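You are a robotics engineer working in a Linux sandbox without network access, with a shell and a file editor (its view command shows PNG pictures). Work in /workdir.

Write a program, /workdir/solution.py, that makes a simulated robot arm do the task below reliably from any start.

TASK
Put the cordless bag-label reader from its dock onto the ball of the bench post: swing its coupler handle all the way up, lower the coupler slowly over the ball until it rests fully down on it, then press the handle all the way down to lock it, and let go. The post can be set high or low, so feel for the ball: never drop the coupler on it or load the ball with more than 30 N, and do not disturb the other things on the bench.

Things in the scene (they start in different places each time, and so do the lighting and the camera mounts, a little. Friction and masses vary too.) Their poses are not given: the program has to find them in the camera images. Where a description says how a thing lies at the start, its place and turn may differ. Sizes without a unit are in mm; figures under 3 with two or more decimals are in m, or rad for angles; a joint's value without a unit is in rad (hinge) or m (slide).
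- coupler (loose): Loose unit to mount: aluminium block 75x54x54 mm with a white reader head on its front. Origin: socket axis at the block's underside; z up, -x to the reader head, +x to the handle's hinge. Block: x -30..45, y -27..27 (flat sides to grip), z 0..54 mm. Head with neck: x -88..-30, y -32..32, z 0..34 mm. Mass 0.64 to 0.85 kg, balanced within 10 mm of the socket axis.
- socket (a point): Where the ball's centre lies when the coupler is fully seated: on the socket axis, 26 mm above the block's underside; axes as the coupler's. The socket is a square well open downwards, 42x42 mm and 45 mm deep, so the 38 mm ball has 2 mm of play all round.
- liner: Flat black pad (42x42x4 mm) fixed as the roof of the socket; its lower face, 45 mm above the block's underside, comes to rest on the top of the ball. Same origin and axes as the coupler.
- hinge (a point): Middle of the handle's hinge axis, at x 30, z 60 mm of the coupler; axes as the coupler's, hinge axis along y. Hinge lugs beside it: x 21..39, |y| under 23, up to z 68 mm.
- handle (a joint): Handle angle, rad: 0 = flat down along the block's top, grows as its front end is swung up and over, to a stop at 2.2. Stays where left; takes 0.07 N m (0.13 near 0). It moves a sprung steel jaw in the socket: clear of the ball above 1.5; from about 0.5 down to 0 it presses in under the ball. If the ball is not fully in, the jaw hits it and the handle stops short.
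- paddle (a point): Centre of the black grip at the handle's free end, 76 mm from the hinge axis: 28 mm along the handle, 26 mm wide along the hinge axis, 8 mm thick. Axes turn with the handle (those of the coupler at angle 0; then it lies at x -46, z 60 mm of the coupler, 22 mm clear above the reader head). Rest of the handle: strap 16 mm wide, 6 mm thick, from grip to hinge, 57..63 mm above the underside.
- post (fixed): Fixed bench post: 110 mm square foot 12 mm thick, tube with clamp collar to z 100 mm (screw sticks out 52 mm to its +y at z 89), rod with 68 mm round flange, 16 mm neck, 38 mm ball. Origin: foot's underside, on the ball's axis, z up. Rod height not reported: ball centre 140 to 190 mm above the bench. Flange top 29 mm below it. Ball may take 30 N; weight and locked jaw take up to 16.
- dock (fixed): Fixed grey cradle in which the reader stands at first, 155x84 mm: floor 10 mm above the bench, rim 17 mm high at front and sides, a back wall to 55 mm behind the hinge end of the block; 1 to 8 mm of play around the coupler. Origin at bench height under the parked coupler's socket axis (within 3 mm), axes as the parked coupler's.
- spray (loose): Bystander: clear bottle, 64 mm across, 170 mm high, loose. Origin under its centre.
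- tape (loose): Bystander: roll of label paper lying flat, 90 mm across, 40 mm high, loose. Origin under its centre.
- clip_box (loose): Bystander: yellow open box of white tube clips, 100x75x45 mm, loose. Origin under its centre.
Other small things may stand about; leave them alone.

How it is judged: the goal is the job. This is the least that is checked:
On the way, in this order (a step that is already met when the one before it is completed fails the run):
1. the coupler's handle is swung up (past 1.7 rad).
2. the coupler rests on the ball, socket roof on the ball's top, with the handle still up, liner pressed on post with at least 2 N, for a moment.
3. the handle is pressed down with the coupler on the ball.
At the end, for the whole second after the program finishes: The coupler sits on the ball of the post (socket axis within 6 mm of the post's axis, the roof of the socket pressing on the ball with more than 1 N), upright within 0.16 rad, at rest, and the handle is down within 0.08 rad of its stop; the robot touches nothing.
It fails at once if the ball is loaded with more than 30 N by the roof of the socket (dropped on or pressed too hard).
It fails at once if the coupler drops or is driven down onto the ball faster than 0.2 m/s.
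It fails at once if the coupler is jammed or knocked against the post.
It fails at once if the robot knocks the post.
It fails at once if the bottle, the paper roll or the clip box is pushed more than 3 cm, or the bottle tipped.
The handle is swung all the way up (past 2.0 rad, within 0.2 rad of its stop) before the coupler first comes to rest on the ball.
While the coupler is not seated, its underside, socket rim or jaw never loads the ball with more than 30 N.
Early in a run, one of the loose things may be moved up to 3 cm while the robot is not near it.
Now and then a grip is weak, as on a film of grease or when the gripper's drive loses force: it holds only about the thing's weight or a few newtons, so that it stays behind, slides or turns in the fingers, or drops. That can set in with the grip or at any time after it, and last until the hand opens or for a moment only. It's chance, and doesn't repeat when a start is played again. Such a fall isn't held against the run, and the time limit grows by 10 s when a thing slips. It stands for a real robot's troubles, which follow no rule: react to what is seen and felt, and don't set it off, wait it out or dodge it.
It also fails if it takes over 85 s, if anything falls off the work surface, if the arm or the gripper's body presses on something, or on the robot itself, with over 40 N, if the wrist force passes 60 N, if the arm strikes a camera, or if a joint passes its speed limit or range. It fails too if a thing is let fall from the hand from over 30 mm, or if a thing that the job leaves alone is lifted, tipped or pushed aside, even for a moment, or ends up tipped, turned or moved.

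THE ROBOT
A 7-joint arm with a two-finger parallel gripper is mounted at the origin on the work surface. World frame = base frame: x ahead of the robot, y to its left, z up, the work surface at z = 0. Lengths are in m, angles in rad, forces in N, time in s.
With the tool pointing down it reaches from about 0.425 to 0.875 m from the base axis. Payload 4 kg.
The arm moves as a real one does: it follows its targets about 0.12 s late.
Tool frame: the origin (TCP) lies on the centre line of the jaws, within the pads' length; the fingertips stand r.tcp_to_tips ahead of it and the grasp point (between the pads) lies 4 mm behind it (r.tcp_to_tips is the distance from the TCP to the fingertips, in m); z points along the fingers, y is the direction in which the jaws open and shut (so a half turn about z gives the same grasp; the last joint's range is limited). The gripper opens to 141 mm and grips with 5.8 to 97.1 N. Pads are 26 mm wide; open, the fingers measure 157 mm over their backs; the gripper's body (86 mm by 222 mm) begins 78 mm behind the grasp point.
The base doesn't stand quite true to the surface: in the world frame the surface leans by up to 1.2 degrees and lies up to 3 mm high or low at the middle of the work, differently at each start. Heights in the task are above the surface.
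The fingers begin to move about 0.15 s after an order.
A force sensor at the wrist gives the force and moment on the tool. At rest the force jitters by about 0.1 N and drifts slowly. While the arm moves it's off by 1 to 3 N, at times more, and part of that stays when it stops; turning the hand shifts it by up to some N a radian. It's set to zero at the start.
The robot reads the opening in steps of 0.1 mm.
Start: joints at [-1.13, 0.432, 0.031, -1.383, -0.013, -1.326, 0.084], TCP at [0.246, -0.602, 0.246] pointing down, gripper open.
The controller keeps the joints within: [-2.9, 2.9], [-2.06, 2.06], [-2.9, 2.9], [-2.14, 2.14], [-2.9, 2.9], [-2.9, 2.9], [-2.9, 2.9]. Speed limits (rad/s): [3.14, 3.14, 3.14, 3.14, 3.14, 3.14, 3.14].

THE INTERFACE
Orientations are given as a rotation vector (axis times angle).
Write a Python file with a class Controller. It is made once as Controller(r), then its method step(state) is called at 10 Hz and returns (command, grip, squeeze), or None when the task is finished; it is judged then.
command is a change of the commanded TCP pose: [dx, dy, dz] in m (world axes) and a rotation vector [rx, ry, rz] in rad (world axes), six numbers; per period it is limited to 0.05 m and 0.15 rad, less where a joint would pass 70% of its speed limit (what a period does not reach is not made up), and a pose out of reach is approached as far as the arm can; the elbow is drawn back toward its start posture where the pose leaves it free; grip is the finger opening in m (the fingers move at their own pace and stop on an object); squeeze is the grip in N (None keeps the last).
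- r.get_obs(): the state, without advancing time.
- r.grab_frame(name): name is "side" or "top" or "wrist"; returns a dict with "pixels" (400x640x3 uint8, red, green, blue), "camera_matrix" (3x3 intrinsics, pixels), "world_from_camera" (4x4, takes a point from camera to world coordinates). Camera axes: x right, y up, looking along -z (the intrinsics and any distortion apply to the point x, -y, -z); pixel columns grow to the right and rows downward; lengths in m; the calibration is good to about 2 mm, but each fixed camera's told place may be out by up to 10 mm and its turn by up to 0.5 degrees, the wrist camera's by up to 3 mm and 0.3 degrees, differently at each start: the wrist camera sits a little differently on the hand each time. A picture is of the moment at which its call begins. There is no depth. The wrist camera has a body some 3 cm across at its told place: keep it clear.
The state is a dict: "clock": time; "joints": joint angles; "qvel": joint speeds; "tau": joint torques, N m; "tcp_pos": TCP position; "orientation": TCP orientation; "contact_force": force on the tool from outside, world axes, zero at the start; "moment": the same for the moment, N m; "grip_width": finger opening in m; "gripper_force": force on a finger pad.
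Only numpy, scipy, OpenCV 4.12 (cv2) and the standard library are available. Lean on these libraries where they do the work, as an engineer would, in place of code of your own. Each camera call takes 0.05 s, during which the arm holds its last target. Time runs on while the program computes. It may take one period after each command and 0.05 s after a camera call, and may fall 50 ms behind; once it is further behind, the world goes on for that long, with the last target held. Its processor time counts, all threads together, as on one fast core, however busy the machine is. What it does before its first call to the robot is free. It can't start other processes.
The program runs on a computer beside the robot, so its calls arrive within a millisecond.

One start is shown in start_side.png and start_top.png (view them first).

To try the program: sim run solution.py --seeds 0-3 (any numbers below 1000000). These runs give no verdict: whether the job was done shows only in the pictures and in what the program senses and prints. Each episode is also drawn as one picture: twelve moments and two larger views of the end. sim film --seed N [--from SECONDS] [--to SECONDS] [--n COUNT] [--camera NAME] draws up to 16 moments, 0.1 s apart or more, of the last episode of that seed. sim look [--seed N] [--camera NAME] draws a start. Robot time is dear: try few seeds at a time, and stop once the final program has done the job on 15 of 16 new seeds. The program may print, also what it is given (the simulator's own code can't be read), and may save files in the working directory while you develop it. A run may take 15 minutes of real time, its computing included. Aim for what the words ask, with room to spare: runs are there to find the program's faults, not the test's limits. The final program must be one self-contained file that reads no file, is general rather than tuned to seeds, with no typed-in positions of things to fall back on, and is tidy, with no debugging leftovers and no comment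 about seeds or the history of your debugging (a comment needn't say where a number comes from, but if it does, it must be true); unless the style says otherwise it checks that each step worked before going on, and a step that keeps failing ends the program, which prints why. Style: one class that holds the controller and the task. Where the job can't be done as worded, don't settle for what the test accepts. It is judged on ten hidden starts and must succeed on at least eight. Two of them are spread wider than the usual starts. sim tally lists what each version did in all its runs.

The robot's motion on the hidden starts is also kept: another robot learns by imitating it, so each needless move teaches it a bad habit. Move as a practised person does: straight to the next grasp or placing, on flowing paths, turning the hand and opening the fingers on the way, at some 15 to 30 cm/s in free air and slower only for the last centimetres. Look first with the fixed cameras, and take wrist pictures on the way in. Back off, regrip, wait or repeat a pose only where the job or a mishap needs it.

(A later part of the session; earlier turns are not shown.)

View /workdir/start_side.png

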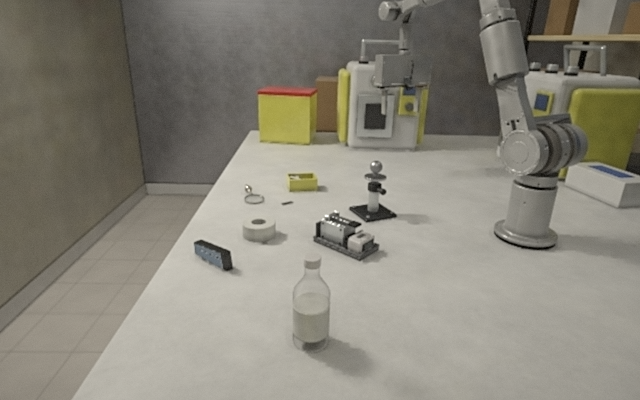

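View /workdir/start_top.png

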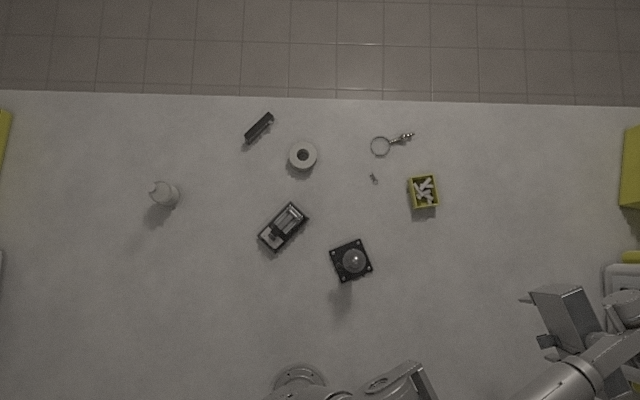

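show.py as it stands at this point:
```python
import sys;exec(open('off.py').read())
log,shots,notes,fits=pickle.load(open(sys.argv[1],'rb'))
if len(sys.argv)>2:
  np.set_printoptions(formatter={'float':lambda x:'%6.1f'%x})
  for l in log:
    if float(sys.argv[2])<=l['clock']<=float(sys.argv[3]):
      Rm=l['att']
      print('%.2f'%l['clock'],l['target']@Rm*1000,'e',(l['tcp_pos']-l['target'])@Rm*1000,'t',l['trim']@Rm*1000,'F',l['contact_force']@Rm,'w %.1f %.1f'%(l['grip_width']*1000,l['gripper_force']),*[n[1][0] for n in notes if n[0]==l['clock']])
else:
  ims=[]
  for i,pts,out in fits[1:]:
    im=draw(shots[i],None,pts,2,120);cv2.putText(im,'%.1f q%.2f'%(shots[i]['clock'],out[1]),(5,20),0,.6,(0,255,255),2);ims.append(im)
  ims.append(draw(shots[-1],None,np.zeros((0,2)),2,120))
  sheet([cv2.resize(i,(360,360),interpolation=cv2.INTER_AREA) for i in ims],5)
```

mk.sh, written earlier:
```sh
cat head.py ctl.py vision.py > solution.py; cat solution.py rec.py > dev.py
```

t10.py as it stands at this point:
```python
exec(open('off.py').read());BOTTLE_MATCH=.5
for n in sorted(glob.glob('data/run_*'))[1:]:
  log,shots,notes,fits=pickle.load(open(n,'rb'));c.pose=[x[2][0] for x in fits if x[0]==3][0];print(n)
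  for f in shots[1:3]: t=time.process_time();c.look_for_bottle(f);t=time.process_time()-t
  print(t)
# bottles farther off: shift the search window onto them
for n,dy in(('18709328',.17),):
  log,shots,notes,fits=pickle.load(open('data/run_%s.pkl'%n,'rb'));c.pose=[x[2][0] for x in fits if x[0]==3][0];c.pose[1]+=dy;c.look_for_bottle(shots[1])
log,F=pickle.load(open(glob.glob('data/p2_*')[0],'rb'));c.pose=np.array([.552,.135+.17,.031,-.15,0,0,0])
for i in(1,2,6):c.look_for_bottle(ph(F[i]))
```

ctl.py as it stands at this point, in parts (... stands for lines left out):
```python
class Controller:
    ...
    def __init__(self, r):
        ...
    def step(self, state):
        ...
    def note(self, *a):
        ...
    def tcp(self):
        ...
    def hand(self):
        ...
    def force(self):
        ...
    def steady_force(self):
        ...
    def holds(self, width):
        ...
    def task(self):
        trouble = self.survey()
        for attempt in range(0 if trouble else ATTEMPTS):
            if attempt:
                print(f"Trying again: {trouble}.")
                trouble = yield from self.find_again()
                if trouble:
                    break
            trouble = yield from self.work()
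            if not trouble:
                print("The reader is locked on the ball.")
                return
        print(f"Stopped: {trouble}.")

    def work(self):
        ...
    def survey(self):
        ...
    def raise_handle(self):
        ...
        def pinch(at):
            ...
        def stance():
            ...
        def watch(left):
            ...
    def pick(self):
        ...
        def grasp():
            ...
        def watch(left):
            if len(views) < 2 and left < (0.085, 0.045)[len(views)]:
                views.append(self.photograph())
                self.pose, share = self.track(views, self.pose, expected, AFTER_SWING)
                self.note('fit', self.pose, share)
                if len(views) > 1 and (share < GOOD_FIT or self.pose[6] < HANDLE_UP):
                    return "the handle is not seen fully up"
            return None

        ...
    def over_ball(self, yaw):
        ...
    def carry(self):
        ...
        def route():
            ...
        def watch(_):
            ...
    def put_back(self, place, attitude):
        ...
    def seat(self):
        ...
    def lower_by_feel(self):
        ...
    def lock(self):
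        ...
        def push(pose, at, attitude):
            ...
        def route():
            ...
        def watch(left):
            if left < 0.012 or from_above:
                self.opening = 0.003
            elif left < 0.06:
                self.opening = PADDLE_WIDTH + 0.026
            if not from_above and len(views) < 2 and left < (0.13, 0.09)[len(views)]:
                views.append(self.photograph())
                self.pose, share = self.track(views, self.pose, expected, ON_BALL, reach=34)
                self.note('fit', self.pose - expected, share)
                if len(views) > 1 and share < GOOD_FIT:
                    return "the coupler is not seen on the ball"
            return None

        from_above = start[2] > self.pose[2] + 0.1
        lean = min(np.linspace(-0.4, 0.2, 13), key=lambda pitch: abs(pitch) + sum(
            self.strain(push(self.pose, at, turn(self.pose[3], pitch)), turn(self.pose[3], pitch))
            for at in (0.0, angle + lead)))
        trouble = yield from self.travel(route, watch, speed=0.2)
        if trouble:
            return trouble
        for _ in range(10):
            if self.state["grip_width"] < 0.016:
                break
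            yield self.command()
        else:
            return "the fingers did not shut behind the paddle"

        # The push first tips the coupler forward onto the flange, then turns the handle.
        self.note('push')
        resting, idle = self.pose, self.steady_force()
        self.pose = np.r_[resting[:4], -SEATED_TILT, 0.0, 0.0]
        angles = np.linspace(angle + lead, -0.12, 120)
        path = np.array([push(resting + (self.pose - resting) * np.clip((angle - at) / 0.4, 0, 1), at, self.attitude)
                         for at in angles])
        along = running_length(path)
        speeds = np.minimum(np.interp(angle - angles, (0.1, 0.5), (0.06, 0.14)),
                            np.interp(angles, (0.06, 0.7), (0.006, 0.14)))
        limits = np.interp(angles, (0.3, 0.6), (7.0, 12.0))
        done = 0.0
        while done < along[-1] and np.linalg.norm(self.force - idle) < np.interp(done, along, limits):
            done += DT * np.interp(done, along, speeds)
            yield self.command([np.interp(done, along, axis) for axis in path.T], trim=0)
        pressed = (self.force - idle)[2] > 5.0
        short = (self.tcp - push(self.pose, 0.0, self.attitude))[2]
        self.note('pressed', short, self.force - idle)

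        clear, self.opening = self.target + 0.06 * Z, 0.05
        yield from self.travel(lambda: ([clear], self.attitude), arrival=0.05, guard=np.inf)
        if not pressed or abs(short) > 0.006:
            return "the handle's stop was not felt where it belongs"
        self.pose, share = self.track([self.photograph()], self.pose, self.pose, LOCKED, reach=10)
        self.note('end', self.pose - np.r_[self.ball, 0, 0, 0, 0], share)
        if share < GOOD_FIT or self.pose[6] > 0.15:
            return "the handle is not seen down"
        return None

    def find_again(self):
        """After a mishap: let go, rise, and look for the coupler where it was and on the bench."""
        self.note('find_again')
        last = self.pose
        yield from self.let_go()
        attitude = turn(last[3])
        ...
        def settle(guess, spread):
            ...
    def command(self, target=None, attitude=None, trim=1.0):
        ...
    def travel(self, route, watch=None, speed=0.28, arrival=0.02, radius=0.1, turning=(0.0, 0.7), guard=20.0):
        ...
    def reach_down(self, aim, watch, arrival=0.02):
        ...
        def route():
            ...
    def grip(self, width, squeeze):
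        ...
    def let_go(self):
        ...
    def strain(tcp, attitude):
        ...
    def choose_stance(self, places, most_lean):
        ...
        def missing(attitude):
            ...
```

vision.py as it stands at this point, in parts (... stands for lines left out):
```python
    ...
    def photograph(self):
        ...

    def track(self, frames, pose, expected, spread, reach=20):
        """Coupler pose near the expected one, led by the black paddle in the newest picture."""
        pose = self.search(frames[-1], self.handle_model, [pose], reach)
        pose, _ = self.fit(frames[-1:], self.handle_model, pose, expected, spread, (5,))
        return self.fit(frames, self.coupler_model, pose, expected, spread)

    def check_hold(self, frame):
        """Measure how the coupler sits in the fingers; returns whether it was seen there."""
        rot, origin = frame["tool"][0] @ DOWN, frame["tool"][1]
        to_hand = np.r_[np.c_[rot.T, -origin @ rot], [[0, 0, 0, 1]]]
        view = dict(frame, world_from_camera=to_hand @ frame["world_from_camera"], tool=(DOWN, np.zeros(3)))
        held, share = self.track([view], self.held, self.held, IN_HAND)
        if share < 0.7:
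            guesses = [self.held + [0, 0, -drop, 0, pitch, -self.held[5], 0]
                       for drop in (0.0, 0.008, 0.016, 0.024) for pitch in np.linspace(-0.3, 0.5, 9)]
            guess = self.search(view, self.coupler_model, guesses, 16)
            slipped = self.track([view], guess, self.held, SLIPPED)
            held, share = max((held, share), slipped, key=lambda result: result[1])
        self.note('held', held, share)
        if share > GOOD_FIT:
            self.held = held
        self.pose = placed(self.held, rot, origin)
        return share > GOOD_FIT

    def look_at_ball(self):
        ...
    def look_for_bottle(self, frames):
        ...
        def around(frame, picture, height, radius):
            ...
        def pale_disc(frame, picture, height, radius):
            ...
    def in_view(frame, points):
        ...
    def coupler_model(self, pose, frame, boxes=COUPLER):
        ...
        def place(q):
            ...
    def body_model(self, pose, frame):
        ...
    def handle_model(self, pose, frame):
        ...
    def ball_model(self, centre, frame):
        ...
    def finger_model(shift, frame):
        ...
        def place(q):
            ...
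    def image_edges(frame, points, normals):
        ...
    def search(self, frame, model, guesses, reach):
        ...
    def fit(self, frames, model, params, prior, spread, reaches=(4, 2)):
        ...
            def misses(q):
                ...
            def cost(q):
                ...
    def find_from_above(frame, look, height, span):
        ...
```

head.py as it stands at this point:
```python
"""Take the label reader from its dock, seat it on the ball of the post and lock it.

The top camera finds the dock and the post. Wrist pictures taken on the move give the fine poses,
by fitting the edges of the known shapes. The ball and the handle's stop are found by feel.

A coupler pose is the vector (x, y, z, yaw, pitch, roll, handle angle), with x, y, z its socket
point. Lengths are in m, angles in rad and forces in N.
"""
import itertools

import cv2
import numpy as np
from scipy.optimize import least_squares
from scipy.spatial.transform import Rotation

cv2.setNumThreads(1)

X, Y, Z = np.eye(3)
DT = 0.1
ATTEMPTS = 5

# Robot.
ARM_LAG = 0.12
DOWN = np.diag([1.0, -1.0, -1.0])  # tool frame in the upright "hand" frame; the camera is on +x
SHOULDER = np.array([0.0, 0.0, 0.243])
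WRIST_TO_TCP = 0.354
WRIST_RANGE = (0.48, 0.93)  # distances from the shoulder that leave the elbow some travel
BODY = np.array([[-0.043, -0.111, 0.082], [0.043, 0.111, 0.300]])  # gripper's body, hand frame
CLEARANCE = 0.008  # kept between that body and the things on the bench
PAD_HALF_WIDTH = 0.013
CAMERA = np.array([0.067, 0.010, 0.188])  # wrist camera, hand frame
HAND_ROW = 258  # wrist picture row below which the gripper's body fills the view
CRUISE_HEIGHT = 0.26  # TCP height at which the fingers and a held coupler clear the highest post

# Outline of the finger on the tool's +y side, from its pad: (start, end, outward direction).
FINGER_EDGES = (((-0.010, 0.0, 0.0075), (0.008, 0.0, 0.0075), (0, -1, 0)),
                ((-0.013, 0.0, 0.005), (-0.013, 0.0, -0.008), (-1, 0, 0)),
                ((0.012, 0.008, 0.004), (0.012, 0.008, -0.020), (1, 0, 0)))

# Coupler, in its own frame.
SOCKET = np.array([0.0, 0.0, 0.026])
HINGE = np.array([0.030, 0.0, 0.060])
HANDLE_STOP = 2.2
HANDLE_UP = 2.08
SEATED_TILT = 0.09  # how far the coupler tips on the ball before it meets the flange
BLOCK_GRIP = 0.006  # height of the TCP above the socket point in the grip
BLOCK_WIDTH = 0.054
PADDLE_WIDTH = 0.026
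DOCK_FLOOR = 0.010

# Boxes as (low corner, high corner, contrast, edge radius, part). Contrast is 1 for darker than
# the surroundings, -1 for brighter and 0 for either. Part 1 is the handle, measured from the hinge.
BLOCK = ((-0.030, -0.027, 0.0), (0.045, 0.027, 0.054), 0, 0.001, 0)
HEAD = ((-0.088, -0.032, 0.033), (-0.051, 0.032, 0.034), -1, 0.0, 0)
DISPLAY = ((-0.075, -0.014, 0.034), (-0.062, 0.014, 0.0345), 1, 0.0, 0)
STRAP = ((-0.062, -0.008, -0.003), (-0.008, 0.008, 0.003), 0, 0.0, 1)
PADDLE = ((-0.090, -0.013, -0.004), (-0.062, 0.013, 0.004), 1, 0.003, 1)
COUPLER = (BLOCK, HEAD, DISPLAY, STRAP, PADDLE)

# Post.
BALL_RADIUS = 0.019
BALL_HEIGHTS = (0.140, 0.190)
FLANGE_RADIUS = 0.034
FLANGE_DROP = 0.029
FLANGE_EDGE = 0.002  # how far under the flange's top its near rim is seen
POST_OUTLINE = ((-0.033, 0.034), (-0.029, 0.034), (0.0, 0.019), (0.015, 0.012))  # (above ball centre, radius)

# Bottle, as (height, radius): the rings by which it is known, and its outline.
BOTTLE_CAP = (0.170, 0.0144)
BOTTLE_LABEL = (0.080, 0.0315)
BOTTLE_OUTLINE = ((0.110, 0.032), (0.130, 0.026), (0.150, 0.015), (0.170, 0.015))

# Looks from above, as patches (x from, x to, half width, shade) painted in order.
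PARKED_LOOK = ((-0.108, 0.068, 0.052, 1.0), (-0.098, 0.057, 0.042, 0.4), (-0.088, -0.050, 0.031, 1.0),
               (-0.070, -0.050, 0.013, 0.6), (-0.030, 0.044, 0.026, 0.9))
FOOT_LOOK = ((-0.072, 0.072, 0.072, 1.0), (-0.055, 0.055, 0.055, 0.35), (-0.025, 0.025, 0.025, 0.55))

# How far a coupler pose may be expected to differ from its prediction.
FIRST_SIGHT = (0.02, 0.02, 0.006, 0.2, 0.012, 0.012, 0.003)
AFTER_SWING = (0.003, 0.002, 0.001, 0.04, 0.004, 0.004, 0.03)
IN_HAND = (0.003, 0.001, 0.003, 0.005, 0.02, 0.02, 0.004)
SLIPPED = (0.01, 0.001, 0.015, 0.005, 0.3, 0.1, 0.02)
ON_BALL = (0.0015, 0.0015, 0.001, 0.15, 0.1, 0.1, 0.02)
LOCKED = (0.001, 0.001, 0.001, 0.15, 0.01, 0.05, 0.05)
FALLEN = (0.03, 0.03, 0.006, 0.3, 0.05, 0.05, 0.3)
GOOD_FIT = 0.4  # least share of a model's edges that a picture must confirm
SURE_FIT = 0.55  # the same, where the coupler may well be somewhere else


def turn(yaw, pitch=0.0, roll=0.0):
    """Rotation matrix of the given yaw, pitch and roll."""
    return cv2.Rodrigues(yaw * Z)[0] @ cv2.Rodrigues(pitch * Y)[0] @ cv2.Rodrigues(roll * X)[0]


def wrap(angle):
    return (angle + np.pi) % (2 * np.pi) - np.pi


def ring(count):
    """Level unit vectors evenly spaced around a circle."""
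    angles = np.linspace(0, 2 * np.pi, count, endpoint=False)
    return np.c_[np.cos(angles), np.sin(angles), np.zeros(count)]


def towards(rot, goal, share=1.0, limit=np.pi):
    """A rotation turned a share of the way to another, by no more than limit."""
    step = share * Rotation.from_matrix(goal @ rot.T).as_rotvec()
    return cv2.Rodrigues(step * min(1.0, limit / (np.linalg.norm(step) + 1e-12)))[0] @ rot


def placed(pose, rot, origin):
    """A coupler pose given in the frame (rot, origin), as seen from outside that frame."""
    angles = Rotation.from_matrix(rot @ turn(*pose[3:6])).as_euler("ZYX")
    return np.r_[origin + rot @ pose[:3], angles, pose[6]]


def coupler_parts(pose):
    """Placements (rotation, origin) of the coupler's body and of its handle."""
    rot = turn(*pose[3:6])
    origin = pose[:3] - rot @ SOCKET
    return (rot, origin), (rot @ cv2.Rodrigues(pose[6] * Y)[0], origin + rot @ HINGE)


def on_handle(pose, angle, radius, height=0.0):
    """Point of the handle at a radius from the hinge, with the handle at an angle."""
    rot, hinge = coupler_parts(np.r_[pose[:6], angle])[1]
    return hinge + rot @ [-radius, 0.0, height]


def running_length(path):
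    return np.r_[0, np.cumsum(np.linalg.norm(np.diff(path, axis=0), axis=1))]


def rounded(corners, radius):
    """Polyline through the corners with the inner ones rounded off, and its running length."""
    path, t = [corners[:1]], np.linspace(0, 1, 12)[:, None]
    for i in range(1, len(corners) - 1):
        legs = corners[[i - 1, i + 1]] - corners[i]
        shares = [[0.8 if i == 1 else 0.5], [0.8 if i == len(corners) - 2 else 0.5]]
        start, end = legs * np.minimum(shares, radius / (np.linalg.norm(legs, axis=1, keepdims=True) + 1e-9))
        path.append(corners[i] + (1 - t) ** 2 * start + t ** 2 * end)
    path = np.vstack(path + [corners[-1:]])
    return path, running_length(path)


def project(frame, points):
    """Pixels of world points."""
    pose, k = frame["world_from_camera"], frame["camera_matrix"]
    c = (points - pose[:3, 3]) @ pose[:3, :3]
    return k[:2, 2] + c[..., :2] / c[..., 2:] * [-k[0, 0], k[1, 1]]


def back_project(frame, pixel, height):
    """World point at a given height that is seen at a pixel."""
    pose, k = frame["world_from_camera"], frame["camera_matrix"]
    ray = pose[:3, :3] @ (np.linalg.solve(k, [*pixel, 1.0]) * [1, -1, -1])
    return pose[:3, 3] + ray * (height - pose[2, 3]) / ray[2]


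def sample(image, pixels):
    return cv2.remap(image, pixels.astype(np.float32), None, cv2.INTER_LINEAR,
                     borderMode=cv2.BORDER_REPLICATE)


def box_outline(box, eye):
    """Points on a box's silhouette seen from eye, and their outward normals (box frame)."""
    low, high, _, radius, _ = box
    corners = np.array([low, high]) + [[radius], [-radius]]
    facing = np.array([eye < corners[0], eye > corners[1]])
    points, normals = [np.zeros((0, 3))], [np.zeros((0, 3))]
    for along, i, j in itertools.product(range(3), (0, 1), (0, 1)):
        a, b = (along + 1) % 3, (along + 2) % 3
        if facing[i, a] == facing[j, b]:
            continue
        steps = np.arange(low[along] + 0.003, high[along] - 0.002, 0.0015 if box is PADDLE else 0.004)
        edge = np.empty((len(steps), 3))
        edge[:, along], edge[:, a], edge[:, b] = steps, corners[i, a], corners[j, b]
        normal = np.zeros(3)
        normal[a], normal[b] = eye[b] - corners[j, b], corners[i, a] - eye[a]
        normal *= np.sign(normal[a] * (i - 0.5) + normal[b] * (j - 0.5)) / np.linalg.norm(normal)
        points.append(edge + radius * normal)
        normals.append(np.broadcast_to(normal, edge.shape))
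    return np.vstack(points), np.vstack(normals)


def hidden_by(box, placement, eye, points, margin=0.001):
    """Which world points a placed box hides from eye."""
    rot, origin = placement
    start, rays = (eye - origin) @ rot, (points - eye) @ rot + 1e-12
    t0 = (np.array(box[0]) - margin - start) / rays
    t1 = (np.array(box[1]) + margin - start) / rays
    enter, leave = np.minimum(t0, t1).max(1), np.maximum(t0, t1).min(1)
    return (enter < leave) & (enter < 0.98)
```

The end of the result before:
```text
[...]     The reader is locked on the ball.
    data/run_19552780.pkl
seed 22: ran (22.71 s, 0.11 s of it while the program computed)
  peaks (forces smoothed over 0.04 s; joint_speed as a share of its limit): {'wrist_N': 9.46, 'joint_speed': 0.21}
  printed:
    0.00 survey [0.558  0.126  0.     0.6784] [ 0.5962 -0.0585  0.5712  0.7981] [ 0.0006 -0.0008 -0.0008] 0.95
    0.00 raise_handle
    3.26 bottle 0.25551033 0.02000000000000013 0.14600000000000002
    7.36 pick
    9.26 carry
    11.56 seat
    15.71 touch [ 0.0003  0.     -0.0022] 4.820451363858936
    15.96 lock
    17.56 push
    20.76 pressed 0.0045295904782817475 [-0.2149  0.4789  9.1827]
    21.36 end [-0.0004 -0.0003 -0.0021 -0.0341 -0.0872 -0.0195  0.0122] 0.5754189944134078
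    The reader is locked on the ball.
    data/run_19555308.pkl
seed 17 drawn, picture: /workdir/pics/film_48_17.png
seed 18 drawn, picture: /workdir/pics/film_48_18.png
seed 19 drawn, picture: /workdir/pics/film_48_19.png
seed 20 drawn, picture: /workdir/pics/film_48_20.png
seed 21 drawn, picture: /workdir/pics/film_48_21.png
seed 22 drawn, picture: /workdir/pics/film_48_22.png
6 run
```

```bash
cd /workdir; f=data/run_19518853.pkl; python3 show.py $f; python3 - <<'E'
import pickle,numpy as np
np.set_printoptions(precision=4,suppress=True,linewidth=200)
for t,a in pickle.load(open('/workdir/data/run_19518853.pkl','rb'))[2]: print('%.2f'%t,*a)
E
python3 show.py $f 11.9 15.6; python3 show.py $f 17 18.8
```

View /workdir/pics/z.png

```text
0.00 survey [ 0.5604  0.1255 -0.4284  0.6927] [ 0.6221 -0.1478  1.2852  0.8308] [0.0004 0.0013 0.0003] 0.9166666666666666
0.00 raise_handle
3.11 fit [ 0.5533  0.1259  0.0282 -0.3919 -0.0013  0.0027 -0.0002] 0.6545454545454545
3.36 fit [ 0.5533  0.1254  0.0274 -0.3851 -0.0015  0.0055 -0.0002] 0.6394230769230769
3.36 bottle 0.22202605 -0.02199999999999991 0.14900000000000002
3.61 fit [ 0.5532  0.1246  0.0284 -0.3923 -0.0037  0.0138  2.2   ] 0.5961227786752827
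4.86 swing (np.float64(0.0), np.float64(0.0))
7.36 pick
7.36 stance (np.float64(0.0), np.float64(0.0)) 0.0
7.76 fit [ 0.5482  0.1242  0.028  -0.3672 -0.0049  0.0137  2.139 ] 0.6290322580645161
8.01 fit [ 0.549   0.1242  0.0289 -0.382  -0.005   0.0147  2.1551] 0.6379928315412187
9.26 carry
9.66 held [0.0002 0.0001 0.0025 0.0012 0.0473 0.0172 2.1464] 0.7372262773722628
10.56 held [ 0.0005 -0.0002  0.0023  0.0022  0.0549  0.0143  2.1296] 0.7007299270072993
10.56 ball [ 0.6114 -0.1646  0.1687] 0.5647058823529412
10.98 held [ 0.0007 -0.0001  0.0023  0.0027  0.0549  0.0162  2.1285] 0.708029197080292
10.98 ball [ 0.6107 -0.1671  0.164 ] 0.5808383233532934
11.13 held [ 0.0005 -0.0002  0.0024  0.0035  0.0559  0.0166  2.1282] 0.7372262773722628
11.13 ball [ 0.6108 -0.166   0.1655] 0.5529953917050692
11.98 seat
11.98 held [ 0.0005 -0.0001  0.0025  0.0046  0.0559  0.0173  2.1279] 0.7737226277372263
15.23 held [0.0009 0.0001 0.0021 0.0044 0.0511 0.0196 2.1285] 0.7941176470588235
15.23 touch [-0.0032  0.004   0.0029] 5.090589389079867
15.48 lock
15.78 fit [-0.0007  0.0006 -0.0006 -0.0109  0.1101  0.0435  0.0026] 0.7661290322580645
16.03 fit [-0.0011  0.0014 -0.0012  0.0166  0.1237  0.0798 -0.0061] 0.5985401459854015
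17.08 push
20.88 pressed 0.0012365875502414192 [-0.417   0.5486  8.1409]
21.48 end [ 0.0009  0.0012 -0.0018 -0.297  -0.0875  0.0472 -0.0981] 0.5934065934065934
11.98 [ 642.9   23.8  177.9] e [   3.0    1.5    4.9] t [   3.5    6.5   -5.3] F [  -0.4    0.2   -8.3] w 53.7 69.8 seat held
12.13 [ 642.8   23.7  175.9] e [   2.1    5.2    3.6] t [   2.8    6.2   -5.7] F [  -0.2    0.4   -7.9] w 53.7 69.8
12.23 [ 642.7   23.8  173.9] e [   1.0    7.2    2.9] t [   2.3    5.0   -6.1] F [   0.1    1.7   -8.5] w 53.7 69.8
12.33 [ 642.7   24.0  171.9] e [  -0.0    3.3    2.2] t [   2.3    5.0   -6.1] F [  -0.9   -0.3   -8.5] w 53.7 69.8
12.43 [ 642.6   24.1  169.9] e [  -0.2    1.1    1.9] t [   2.3    5.0   -6.1] F [  -0.7    0.4   -8.8] w 53.7 69.8
12.53 [ 642.5   24.1  167.9] e [  -0.3    0.5    1.8] t [   2.3    5.0   -6.1] F [  -0.6    0.1   -8.1] w 53.7 69.8
12.63 [ 642.3   24.1  166.0] e [  -0.7    1.0    1.7] t [   2.3    5.0   -6.1] F [  -1.7    1.3   -7.6] w 53.7 69.8
12.73 [ 642.0   24.3  164.0] e [  -1.3    0.6    1.6] t [   2.3    5.0   -6.1] F [  -3.7    0.6   -6.0] w 53.7 69.8
12.83 [ 641.2   24.4  162.6] e [  -1.2    0.6    1.0] t [   2.3    5.0   -6.1] F [  -4.3    1.2   -5.3] w 53.7 69.8
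12.93 [ 640.1   24.7  161.4] e [  -0.7    0.8    0.4] t [   2.3    5.0   -6.1] F [  -4.5    1.9   -5.4] w 53.7 69.8
13.03 [ 639.0   25.2  160.2] e [  -0.0    0.7   -0.1] t [   2.3    5.0   -6.1] F [  -4.4    1.7   -6.9] w 53.7 69.8
13.13 [ 637.9   25.6  158.5] e [   0.8    0.6   -0.1] t [   2.3    5.0   -6.1] F [  -2.6    1.8   -7.7] w 53.7 69.8
13.23 [ 637.3   26.0  156.5] e [   1.1    0.3    0.1] t [   2.3    5.0   -6.1] F [  -0.8    1.6   -7.9] w 53.7 69.8
13.33 [ 637.2   26.2  154.5] e [   0.9    0.1    0.6] t [   2.3    5.0   -6.1] F [   0.0    1.5   -8.8] w 53.7 69.8
13.43 [ 637.1   26.4  152.5] e [   0.3   -0.0    1.1] t [   2.3    5.0   -6.1] F [  -0.6    1.0   -8.4] w 53.7 69.8
13.53 [ 637.0   26.4  150.5] e [   0.1   -0.0    1.9] t [   2.3    5.0   -6.1] F [  -0.3    0.8   -8.4] w 53.7 69.8
13.63 [ 636.9   26.4  148.5] e [   0.0   -0.1    2.6] t [   2.3    5.0   -6.1] F [  -0.7    0.5   -8.5] w 53.7 69.8
13.73 [ 636.8   26.5  146.5] e [   0.1   -0.0    3.2] t [   2.3    5.0   -6.1] F [  -0.5    0.7   -8.3] w 53.7 69.8
13.83 [ 636.7   26.5  144.5] e [  -0.1    0.1    2.8] t [   2.3    5.0   -6.1] F [  -0.4    0.6   -8.5] w 53.7 69.8
13.93 [ 636.5   26.5  142.5] e [  -0.3    0.3    2.4] t [   2.3    5.0   -6.1] F [  -0.7    1.0   -8.6] w 53.7 69.8
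14.03 [ 636.4   26.6  140.7] e [  -0.3    0.3    1.9] t [   2.3    5.0   -6.1] F [  -0.6    0.7   -8.5] w 53.7 69.8
14.13 [ 636.3   26.6  139.1] e [  -0.4    0.4    1.4] t [   2.3    5.0   -6.1] F [  -0.7    0.4   -8.5] w 53.7 69.8
14.23 [ 636.3   26.6  137.8] e [  -0.4    0.4    1.0] t [   2.3    5.0   -6.1] F [  -0.2    0.9   -8.4] w 53.7 69.8
14.33 [ 636.2   26.6  136.6] e [  -0.5    0.4    0.8] t [   2.3    5.0   -6.1] F [  -0.1    0.4   -8.2] w 53.7 69.8
14.43 [ 636.2   26.7  135.7] e [  -0.5    0.4    0.6] t [   2.3    5.0   -6.1] F [  -0.4    0.5   -8.4] w 53.7 69.8
14.53 [ 636.1   26.7  134.9] e [  -0.5    0.4    0.4] t [   2.3    5.0   -6.1] F [  -0.5    0.6   -8.3] w 53.7 69.8
14.63 [ 636.1   26.7  134.2] e [  -0.5    0.5    0.2] t [   2.3    5.0   -6.1] F [  -0.7    0.3   -8.4] w 53.7 69.8
14.73 [ 636.0   26.7  133.6] e [  -0.5    0.5    0.1] t [   2.3    5.0   -6.1] F [  -0.8    0.6   -8.8] w 53.7 69.8
14.83 [ 636.0   26.7  133.0] e [  -0.5    0.5    0.1] t [   2.3    5.0   -6.1] F [  -0.4    0.6   -8.3] w 53.7 69.8
14.93 [ 636.0   26.7  132.4] e [  -0.5    0.4    0.1] t [   2.3    5.0   -6.1] F [  -0.6    0.6   -8.4] w 53.7 69.8
15.03 [ 635.9   26.7  131.8] e [  -0.5    0.5    0.1] t [   2.3    5.0   -6.1] F [  -0.5    0.9   -8.5] w 53.7 69.8
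15.13 [ 635.9   26.7  131.2] e [  -0.4    0.4    0.4] t [   2.3    5.0   -6.1] F [  -1.0    0.8   -6.0] w 53.7 69.8
15.23 [ 635.9   26.7  130.7] e [  -0.3    0.4    0.8] t [   2.3    5.0   -6.1] F [  -1.4    0.9   -3.4] w 53.7 69.8 held touch
15.38 [ 635.9   26.7  130.7] e [  -0.2    0.4    0.7] t [   2.3    5.0   -6.1] F [  -2.4    1.1   -0.1] w 53.7 69.8
15.48 [ 635.9   26.7  130.7] e [   0.7    0.3    0.6] t [   2.3    5.0   -6.1] F [   0.4    0.8   -0.8] w 56.8 0.0 lock
15.58 [ 637.3   26.7  136.9] e [  -0.7    0.2   -5.3] t [   2.2    4.9   -6.3] F [   0.8    0.3   -0.7] w 69.1 0.0
17.08 [ 741.3   14.8  240.7] e [  -1.0    0.2   -0.0] t [   2.6    4.5   -5.4] F [  -0.1    0.3   -0.8] w 8.6 0.0 push
17.18 [ 737.4   14.4  245.2] e [   2.7    0.5   -4.4] t [   2.6    4.5   -5.4] F [   0.1    0.6   -0.6] w 3.6 0.0
17.28 [ 733.3   14.1  249.6] e [   5.2    0.6   -7.0] t [   2.6    4.5   -5.4] F [   0.4   -0.0   -1.3] w 3.1 0.0
17.38 [ 729.0   14.2  253.8] e [   5.7    0.1   -6.0] t [   2.6    4.5   -5.4] F [  -0.4    0.1   -1.3] w 3.0 0.0
17.48 [ 724.5   14.7  257.8] e [   5.5   -0.7   -5.0] t [   2.6    4.5   -5.4] F [   0.4   -0.0   -0.9] w 3.0 0.0
17.58 [ 719.9   15.1  261.6] e [   5.3   -1.1   -4.3] t [   2.6    4.5   -5.4] F [   0.3   -0.3   -1.5] w 3.0 0.2
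17.68 [ 715.1   15.6  265.2] e [   5.3   -0.4   -3.9] t [   2.6    4.5   -5.4] F [   1.0    0.5   -1.6] w 3.0 0.5
17.78 [ 709.4   16.3  268.7] e [   5.7   -0.6   -3.8] t [   2.6    4.5   -5.4] F [   0.7    0.0   -1.7] w 3.0 0.3
17.88 [ 702.8   17.1  272.3] e [   6.4   -0.7   -3.9] t [   2.6    4.5   -5.4] F [   0.4    0.7   -2.1] w 3.0 0.3
17.98 [ 695.3   18.0  276.0] e [   7.2   -0.9   -3.9] t [   2.6    4.5   -5.4] F [   1.0    0.3   -1.1] w 3.0 0.4
18.08 [ 686.6   19.1  279.6] e [   7.9   -1.1   -3.8] t [   2.6    4.5   -5.4] F [   1.5    0.1   -1.6] w 3.0 0.4
18.18 [ 676.5   20.3  283.2] e [   9.0   -1.2   -3.6] t [   2.6    4.5   -5.4] F [   1.7    0.2   -1.9] w 3.0 0.4
18.28 [ 664.9   20.4  286.7] e [  10.9   -0.1   -3.6] t [   2.6    4.5   -5.4] F [   0.6    0.4   -1.7] w 3.0 0.4
18.38 [ 651.0   20.4  286.9] e [  13.7    0.4   -0.7] t [   2.6    4.5   -5.4] F [   1.6    1.0   -1.5] w 3.0 0.5
18.48 [ 637.2   20.4  284.3] e [  14.2    0.3    2.7] t [   2.6    4.5   -5.4] F [   1.8    0.8   -1.5] w 3.0 0.5
18.58 [ 624.2   20.4  279.3] e [  13.7    0.3    5.7] t [   2.6    4.5   -5.4] F [   1.8   -0.1   -0.7] w 3.0 0.4
18.68 [ 612.2   20.4  272.1] e [  12.6    0.3    8.4] t [   2.6    4.5   -5.4] F [   1.0    0.3   -0.7] w 3.0 0.4
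18.78 [ 601.7   20.4  262.8] e [  11.1    0.2   10.8] t [   2.6    4.5   -5.4] F [   0.2    0.7   -1.0] w 3.0 0.4
```

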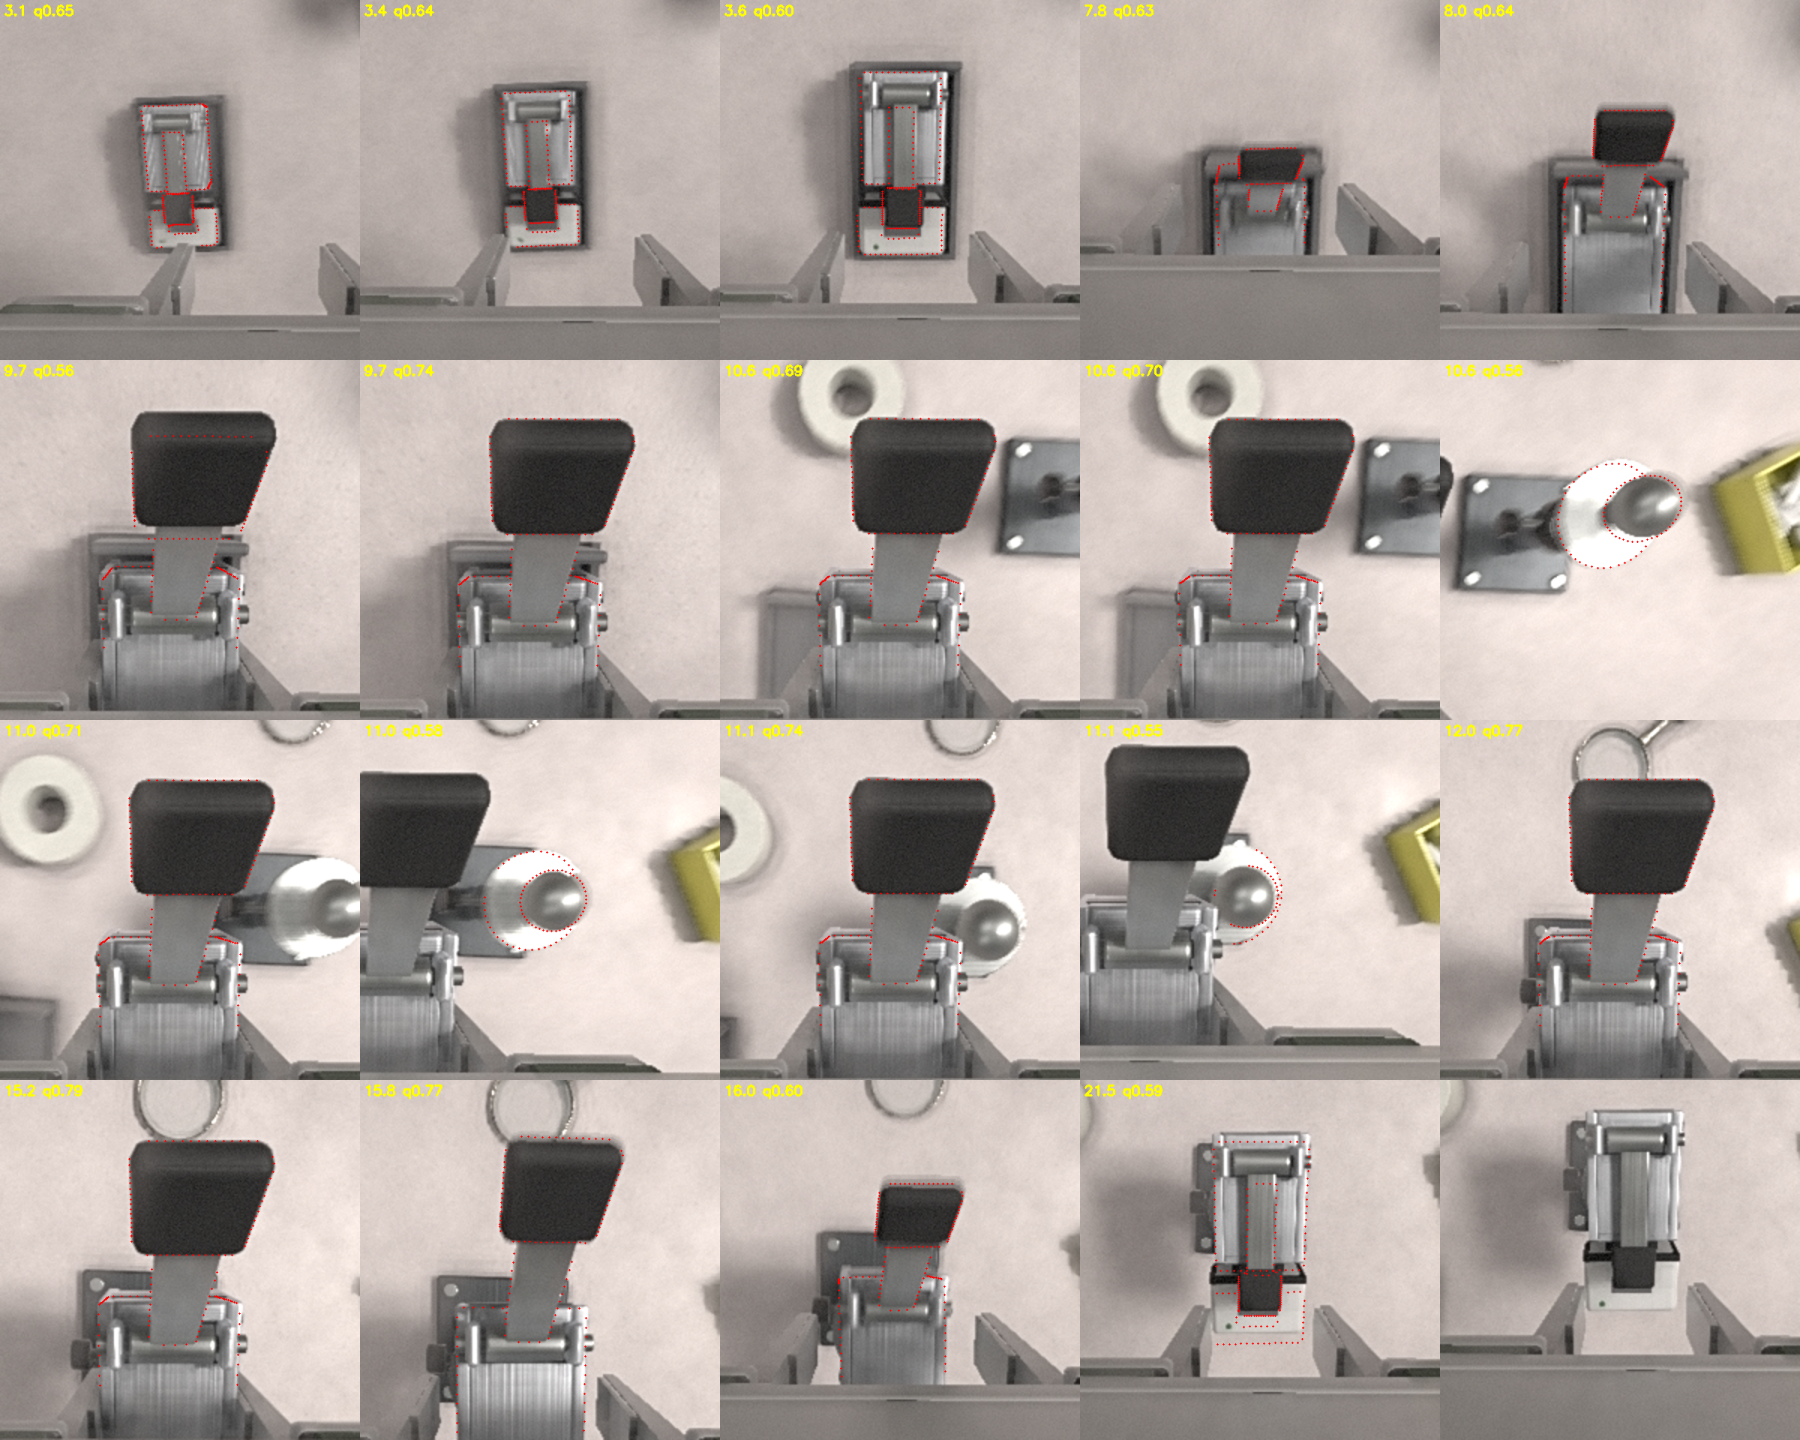

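```bash
cd /workdir; cat > t12.py <<'E'
exec(open('off.py').read())
def timed(params,frame):
    pts,n,con,place=c.coupler_model(params[:7],frame);v,w=frame['motion'];flow=v+np.cross(w,pts-frame['tool'][1])
    return pts+params[7]*flow,n,con,lambda q:place(q[:7])+q[7]*flow
def delay(f,tau):
    v,w=f['motion'];R=cv2.Rodrigues(-tau*w)[0];o=f['tool'][1];D=np.eye(4);D[:3,:3]=R;D[:3,3]=o-tau*v-R@o
    return dict(f,world_from_camera=D@f['world_from_camera'])
for n in sorted(glob.glob('data/run_*'))[1:]:
  log,shots,notes,fits=pickle.load(open(n,'rb'));pose=[x[2][0] for x in fits if x[0]==3][0].copy();pose[6]=0
  touch=[a for t,a in notes if a[0]=='touch']
  if not touch: continue
  for f in shots[1:]:
    regrey(f);i=[l['clock'] for l in log].index(f['clock']);a,b=log[i-1],log[i];dt=b['clock']-a['clock']
    f['motion']=((b['tcp_pos']-a['tcp_pos'])/dt,(Rotation.from_rotvec(b['orientation'])*Rotation.from_rotvec(a['orientation']).inv()).as_rotvec()/dt)
  p,q=c.fit(shots[1:4],timed,np.r_[pose,.005],np.r_[pose[:4],0,0,0,.005],(*FIRST_SIGHT,.01))
  B=[f for f in shots if 'held' in f];ball=[a[1] for t,a in notes if a[0]=='ball'][-1];truth=ball+touch[0][1];u=B[-1]['motion'][0]*[1,1,0];u/=np.linalg.norm(u)
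  out=[]
  for tau in(0,p[7],.008,.016):
    b,qq=c.fit([delay(f,tau) for f in B],c.ball_model,ball,ball,[.01]*3);out.append('%5.1f %5.1f %.2f |'%((b-truth)@u*1000,(b-truth)[2]*1000,qq))
  print(n[9:17],'tau %5.1f q %.2f'%(p[7]*1000,q),'v1 %.2f'%np.linalg.norm(shots[1]['motion'][0][:2]),*out)
E
python3 t12.py
```

```text
18709328 tau   3.9 q 0.73 v1 0.27   0.0   2.8 0.74 |  -0.6   2.1 0.72 |  -1.2   1.4 0.71 |  -2.8   1.0 0.54 |
18715231 tau   8.2 q 0.79 v1 0.28  -0.0   1.7 0.78 |  -1.3   0.7 0.78 |  -1.3   0.8 0.79 |  -1.7  -2.2 0.60 |
18798855 tau   8.8 q 0.78 v1 0.28  -0.1   1.6 0.77 |  -1.3   0.3 0.77 |  -1.1   0.3 0.76 |  -1.8  -2.2 0.62 |
18960448 tau   3.8 q 0.79 v1 0.26  -1.7   1.1 0.81 |  -2.6   1.1 0.81 |  -3.2   0.4 0.72 |  -3.7  -2.1 0.61 |
18961482 tau   9.3 q 0.80 v1 0.28   0.0   1.9 0.79 |  -1.9   1.2 0.67 |  -1.6   1.4 0.69 |  -0.8  -0.7 0.44 |
18966043 tau  14.2 q 0.67 v1 0.27   2.4   1.7 0.56 |   0.6   2.0 0.52 |   1.7   1.5 0.56 |   0.4   2.2 0.49 |
19243197 tau   6.9 q 0.73 v1 0.27   0.1   0.5 0.86 |  -1.8   0.7 0.87 |  -2.2   0.7 0.86 |  -4.2   0.5 0.76 |
19243239 tau   7.0 q 0.82 v1 0.28  -0.3   1.7 0.70 |  -0.6  -0.4 0.70 |  -0.6  -0.8 0.69 |  -2.1   1.1 0.46 |
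19251611 tau  14.9 q 0.56 v1 0.28   0.5   2.6 0.59 |  -1.7   3.3 0.60 |  -0.9   2.7 0.60 |  -1.8   3.0 0.59 |
19463247 tau   2.9 q 0.83 v1 0.28   0.1   2.2 0.83 |  -0.3   1.6 0.83 |  -1.0   0.4 0.84 |  -2.2  -1.6 0.72 |
19509862 tau   6.7 q 0.80 v1 0.27   1.0   1.8 0.74 |  -0.3   0.6 0.77 |  -0.5   0.2 0.78 |  -0.2  -4.3 0.73 |
19513540 tau   5.5 q 0.69 v1 0.26  -0.0  -1.3 0.89 |  -0.4  -2.8 0.86 |  -0.7  -3.3 0.86 |  -2.3  -4.3 0.77 |
19518853 tau  14.7 q 0.65 v1 0.27   4.5  -3.3 0.55 |   2.1  -1.7 0.50 |   3.9  -3.8 0.47 |   2.8  -2.8 0.50 |
19521414 tau  10.6 q 0.82 v1 0.26  -0.6   1.8 0.71 |  -1.4   0.0 0.70 |  -1.1   0.2 0.73 |  -2.4   0.2 0.64 |
19552780 tau   4.3 q 0.81 v1 0.27   0.1   1.2 0.79 |  -0.8   0.8 0.79 |  -1.6   0.6 0.78 |  -3.1  -0.3 0.78 |
19555308 tau   4.0 q 0.78 v1 0.27  -0.0   2.3 0.84 |  -0.6   1.6 0.82 |  -0.8   0.3 0.77 |  -1.2  -2.3 0.65 |
```

```bash
cd /workdir; python3 - <<'E'
s=open('ctl.py').read()
s=s.replace('''left < (0.085, 0.045)[len(views)]:
                views.append(self.photograph())
                self.pose, share = self.track(views, self.pose, expected, AFTER_SWING)''','''left < (0.085, 0.025)[len(views)]:
                views.append(self.photograph())
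                self.pose, share = self.track(views[-1], self.pose, expected, AFTER_SWING)''')
s=s.replace("self.track(views, self.pose, expected, ON_BALL","self.track(views[-1], self.pose, expected, ON_BALL").replace("self.track([self.photograph()], self.pose, self.pose, LOCKED, reach=10)","self.track(self.photograph(), self.pose, self.pose, LOCKED, reach=14)")
s=s.replace("if not pressed or abs(short) > 0.006:","if not pressed or abs(short) > 0.0055:").replace("short = (self.tcp - push(self.pose, 0.0, self.attitude))[2]","short = self.tcp[2] - self.r.tcp_to_tips - on_handle(self.pose, 0.0, 0.062, 0.004)[2]")
open('ctl.py','w').write(s)
v=open('vision.py').read()
a=v.index("    def track");b=v.index("    def check_hold")
v=v[:a]+'''    def track(self, frame, pose, expected, spread, reach=20):
        """Coupler pose near the expected one, led by the black paddle."""
        pose = self.search(frame, self.handle_model, [pose], reach)
        pose, _ = self.fit([frame], self.handle_model, pose, expected, spread, (5,))
        return self.fit([frame], self.coupler_model, pose, expected, spread)

'''+v[b:]
v=v.replace("self.track([view],","self.track(view,").replace("if share < 0.7:","if share < 0.65:")
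open('vision.py','w').write(v)
h=open('head.py').read()
h=h.replace("LOCKED = (0.001, 0.001, 0.001,","LOCKED = (0.003, 0.003, 0.002,")
open('head.py','w').write(h)
E
cat > inj.py <<'E'

_B3 = Controller
class Controller(_B3):
    phase = ''; t0 = 0; count = {}; over = False; on = None
    def note(self, *a):
        if a[0] in ('swing', 'carry', 'seat', 'pick', 'lock', 'find_again'):
            self.phase, self.t0 = a[0], self.state['clock']
        super().note(*a)
    def step(self, state):
        o = super().step(state)
        if o is None or self.over: return o
        ph, delay, kind, dur = FAULT
        t = state['clock']
        if self.on is None and self.phase == ph and t - self.t0 >= delay and o[1] == 0:
            self.on = t; print('%.2f INJECT' % t, state['tcp_pos'])
        if self.on is not None:
            if t - self.on > dur or o[1] > 0: self.over = True; return o
            if kind == 'weak': return o[0], o[1], 5.8
            return o[0], (0.0275 if ph == 'swing' else 0.0555), 5.8
        return o
E
cat > fault.sh <<'E'
# name seed fault
(cat dev.py; echo "FAULT=$3"; cat inj.py) > f_$1.py; sim run f_$1.py --seeds $2 > f_$1.log 2>&1
E
sh mk.sh
sh fault.sh A 2 "('pick',0,'open',0.9)"; sh fault.sh B 14 "('carry',1.2,'open',0.4)";  sh fault.sh C 17 "('carry',0.7,'weak',99)"; sh fault.sh D 20 "('seat',0.6,'open',0.4)"; sh fault.sh E 21 "('swing',0.7,'open',0.6)"; for n in A B C D E; do grep -v " fit \|stance\|survey\|bottle\|printed\|drawn\|1 run" f_$n.log; done
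```

```text
seed 2: ran (26.57 s, 0.17 s of it while the program computed)
  peaks (forces smoothed over 0.04 s; joint_speed as a share of its limit): {'wrist_N': 10.22, 'joint_speed': 0.22}
    0.00 raise_handle
    4.15 swing (np.float64(0.0), np.float64(0.0))
    6.65 pick
    8.05 INJECT [ 0.4956 -0.0667  0.039 ]
    8.45 carry
    8.75 held [ 0.0004  0.0007 -0.0202  0.0007  0.0151  0.0201  2.1956] 0.8296296296296296
    8.75 put_back
    Trying again: the coupler slid in the fingers as it was lifted.
    9.00 find_again
    10.60 in place [ 0.4963 -0.0665  0.0311 -0.163  -0.0294  0.0122  2.2137] 0.9620853080568721
    10.60 pick
    12.72 carry
    13.12 held [ 0.0006  0.0003 -0.0054  0.0007 -0.0154  0.0144  2.2153] 0.8571428571428571
    14.07 held [-0.0009  0.0004 -0.0046  0.0006  0.0005  0.0159  2.2152] 0.7518796992481203
    14.07 ball [0.6088 0.2054 0.1677] 0.8604651162790697
    14.32 held [-0.0001  0.0003 -0.0051  0.0011 -0.0077  0.0154  2.2152] 0.8571428571428571
    14.32 ball [0.6084 0.2008 0.1733] 0.7471264367816092
    14.47 held [-0.0001  0.0005 -0.0052  0.002  -0.0076  0.0178  2.2151] 0.8270676691729323
    14.47 ball [0.6083 0.2003 0.1742] 0.79182156133829
    15.42 seat
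    15.42 held [-0.0005  0.0005 -0.005   0.0025 -0.0029  0.0196  2.2148] 0.8270676691729323
    19.37 held [ 0.0003  0.0001 -0.0053  0.0028 -0.0109  0.0154  2.2147] 0.8721804511278195
    19.37 touch [ 0.0007 -0.0006 -0.001 ] 4.877246375090853
    19.62 lock
    21.22 push
    24.62 pressed 0.0010111134297194624 [-0.0214 -1.0739  8.3165]
    25.22 end [ 0.0022 -0.0006 -0.0007 -0.1524 -0.0896  0.002   0.0594] 0.6971428571428572
    The reader is locked on the ball.
    data/run_19698739.pkl
seed 14: ran (33.65 s, 2.45 s of it while the program computed)
  peaks (forces smoothed over 0.04 s; joint_speed as a share of its limit): {'wrist_N': 9.71, 'joint_speed': 0.36}
    0.00 raise_handle
    4.86 swing (np.float64(0.0), np.float64(0.0))
    7.36 pick
    9.26 carry
    9.66 held [ 0.0017 -0.     -0.0064 -0.001  -0.0107  0.003   2.1877] 0.8175182481751825
    10.51 INJECT [0.6375 0.017  0.2536]
    10.71 held [ 0.0007  0.0003 -0.0198 -0.0013  0.0434  0.0074  2.1788] 0.8913043478260869
    10.71 ball [ 0.6212 -0.2537  0.1773] 0.7529411764705882
    11.12 held [ 0.0071 -0.0011 -0.018  -0.0026  0.036   0.0445  2.1784] 0.11510791366906475
    11.12 ball [ 0.6211 -0.2538  0.1771] 0.7093023255813954
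    Trying again: the coupler slipped out of the fingers.
    11.34 find_again
    13.04 fallen [ 0.5434 -0.0934  0.0216 -0.5969 -0.048   0.0085  2.0634] 0.8287037037037037
    13.04 raise_handle
    17.35 swing (np.float64(0.0), np.float64(0.0))
    18.15 pick
    20.05 carry
    20.45 held [ 0.0018 -0.0003 -0.0061  0.     -0.0512  0.0005  2.1998] 0.7803030303030303
    21.00 held [ 0.0011  0.0001 -0.0061 -0.0005 -0.0432  0.0031  2.199 ] 0.803030303030303
    21.00 ball [ 0.6212 -0.2539  0.1772] 0.7042801556420234
    21.35 held [ 0.0015 -0.     -0.0062 -0.0004 -0.0457  0.0026  2.1982] 0.7954545454545454
    21.35 ball [ 0.6212 -0.2537  0.1774] 0.7090909090909091
    22.30 seat
    22.30 held [ 0.0013  0.0002 -0.006   0.     -0.0436  0.0052  2.1973] 0.8106060606060606
    26.55 held [ 0.0013  0.0001 -0.0058  0.0004 -0.043   0.0045  2.1963] 0.8106060606060606
    26.55 touch [ 0.0003  0.0001 -0.002 ] 6.440056317219734
    26.80 lock
    28.40 push
    31.70 pressed 0.001323330756354879 [-0.3536  0.6115  8.4766]
    32.30 end [ 0.0009 -0.0001 -0.0014 -0.1315 -0.0934 -0.017   0.0312] 0.5930232558139535
    The reader is locked on the ball.
    data/run_19759020.pkl
seed 17: stopped at 15.32 s: the force at the wrist passed 60 N (15.32 s, 0.32 s of it while the program computed)
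  peaks (forces smoothed over 0.04 s; joint_speed as a share of its limit): {'wrist_N': 60.79, 'joint_speed': 0.78}
    0.00 raise_handle
    4.04 swing (np.float64(0.0), np.float64(0.0))
    6.54 pick
    8.44 carry
    8.84 held [ 0.0028  0.0005 -0.0058  0.0012 -0.02    0.0134  2.2111] 0.8467153284671532
    9.19 INJECT [ 0.4898 -0.0703  0.1493]
    9.69 held [-0.0004  0.     -0.0141 -0.0002  0.3362  0.0015  2.2097] 0.8739495798319328
    9.69 ball [0.5188 0.1932 0.1882] 0.9294117647058824
    9.90 held [-0.0007  0.0001 -0.0156 -0.0015  0.3679  0.0008  2.2106] 0.865546218487395
    9.90 ball [0.5191 0.1922 0.1894] 0.8023255813953488
    10.15 held [-0.0044 -0.0001 -0.0186 -0.0023  0.5521 -0.0013  2.212 ] 0.9180327868852459
    10.15 ball [0.5197 0.1905 0.1917] 0.7954545454545454
    10.37 held [-0.0054 -0.0003 -0.0205 -0.0027  0.5796 -0.0033  2.2128] 0.85
    10.37 ball [0.5201 0.1893 0.1934] 0.7687861271676301
    11.22 seat
    11.22 held [-0.0131  0.0001 -0.0218 -0.0024  0.8189  0.0025  2.2186] 0.8348623853211009
    14.22 held [-0.015   0.0001 -0.0482 -0.0021  1.3689 -0.0931  2.2181] 0.5306122448979592
    14.22 touch [ 0.0068  0.0103 -0.0176] 6.340768999135042
    14.22 held [-0.0149  0.     -0.049  -0.0021  1.3709 -0.0923  2.2181] 0.5592105263157895
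seed 20: ran (22.86 s, 0.16 s of it while the program computed)
  peaks (forces smoothed over 0.04 s; joint_speed as a share of its limit): {'wrist_N': 25.49, 'joint_speed': 0.2}
    0.00 raise_handle
    5.05 swing (np.float64(0.0), np.float64(0.0))
    7.55 pick
    9.45 carry
    9.85 held [ 0.0021  0.0002 -0.0048 -0.0001  0.005  -0.0016  2.1912] 0.8382352941176471
    11.70 held [ 0.0023 -0.0002 -0.0049 -0.0017  0.0034 -0.006   2.1915] 0.9124087591240876
    11.70 ball [ 0.6088 -0.3031  0.1414] 0.8488372093023255
    11.85 held [ 0.0024 -0.0001 -0.0048 -0.0026  0.0025 -0.0061  2.1917] 0.8970588235294118
    11.85 ball [ 0.6091 -0.3019  0.1431] 0.8728323699421965
    12.10 held [ 0.0025 -0.0003 -0.0051 -0.0031  0.0014 -0.0087  2.1916] 0.8686131386861314
    12.10 ball [ 0.6092 -0.3014  0.1439] 0.89453125
    13.05 seat
    13.05 held [ 0.0023 -0.0001 -0.005  -0.0035  0.003  -0.0074  2.1919] 0.9197080291970803
    13.70 INJECT [ 0.6063 -0.3012  0.1892]
    Trying again: the coupler slipped out of the fingers over the ball.
    14.40 find_again
    16.20 on ball [ 0.6085 -0.3013  0.1433  0.0532 -0.0256  0.0815  2.2471] 0.8354430379746836
    16.20 lock
    18.01 push
    20.91 pressed 0.003509655797946487 [-0.2749  1.2028  8.9873]
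    21.51 end [ 0.0022 -0.0007 -0.0015  0.0144 -0.0989 -0.0347  0.0719] 0.5953757225433526
    The reader is locked on the ball.
    data/run_19837036.pkl
seed 21: ran (27.29 s, 0.19 s of it while the program computed)
  peaks (forces smoothed over 0.04 s; joint_speed as a share of its limit): {'wrist_N': 11.74, 'joint_speed': 0.21}
    0.00 raise_handle
    3.97 swing (np.float64(0.0), np.float64(0.0))
    4.77 INJECT [ 0.5977 -0.2059  0.0995]
    Trying again: the paddle slipped out of the fingers.
    5.77 find_again
    7.47 in place [ 0.6356 -0.2176  0.0339 -0.2711 -0.0012 -0.0182  0.7405] 0.915
    7.47 raise_handle
    9.24 swing (np.float64(0.0), np.float64(0.0))
    11.14 pick
    13.04 carry
    13.44 held [ 0.0002 -0.0001 -0.0054  0.0003  0.002  -0.0134  2.1903] 0.8529411764705882
    14.89 held [ 0.     -0.0001 -0.0053  0.0001  0.0046 -0.0135  2.1899] 0.7941176470588235
    14.89 ball [0.5782 0.2078 0.1484] 0.8045977011494253
    15.04 held [-0.     -0.0002 -0.0052  0.0006  0.0052 -0.0143  2.1898] 0.8161764705882353
    15.04 ball [0.5781 0.208  0.148 ] 0.7771428571428571
    15.39 held [ 0.0001 -0.0001 -0.0053  0.0014  0.0036 -0.012   2.1891] 0.8161764705882353
    15.39 ball [0.5783 0.2078 0.1483] 0.80078125
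    16.24 seat
    16.24 held [-0.0001 -0.0001 -0.0053  0.0018  0.0057 -0.0117  2.1886] 0.8148148148148148
    20.29 held [ 0.0001 -0.0002 -0.0054  0.0024  0.0046 -0.0119  2.1878] 0.8235294117647058
    20.29 touch [ 0.0005 -0.0002 -0.0015] 5.938663135515147
    20.54 lock
    22.14 push
    25.34 pressed 0.002053868805969916 [-0.9692  0.7354  7.4235]
    25.94 end [ 0.0013 -0.0014 -0.0024  0.2441 -0.0927 -0.0573  0.0241] 0.5833333333333334
    The reader is locked on the ball.
    data/run_19883306.pkl
```

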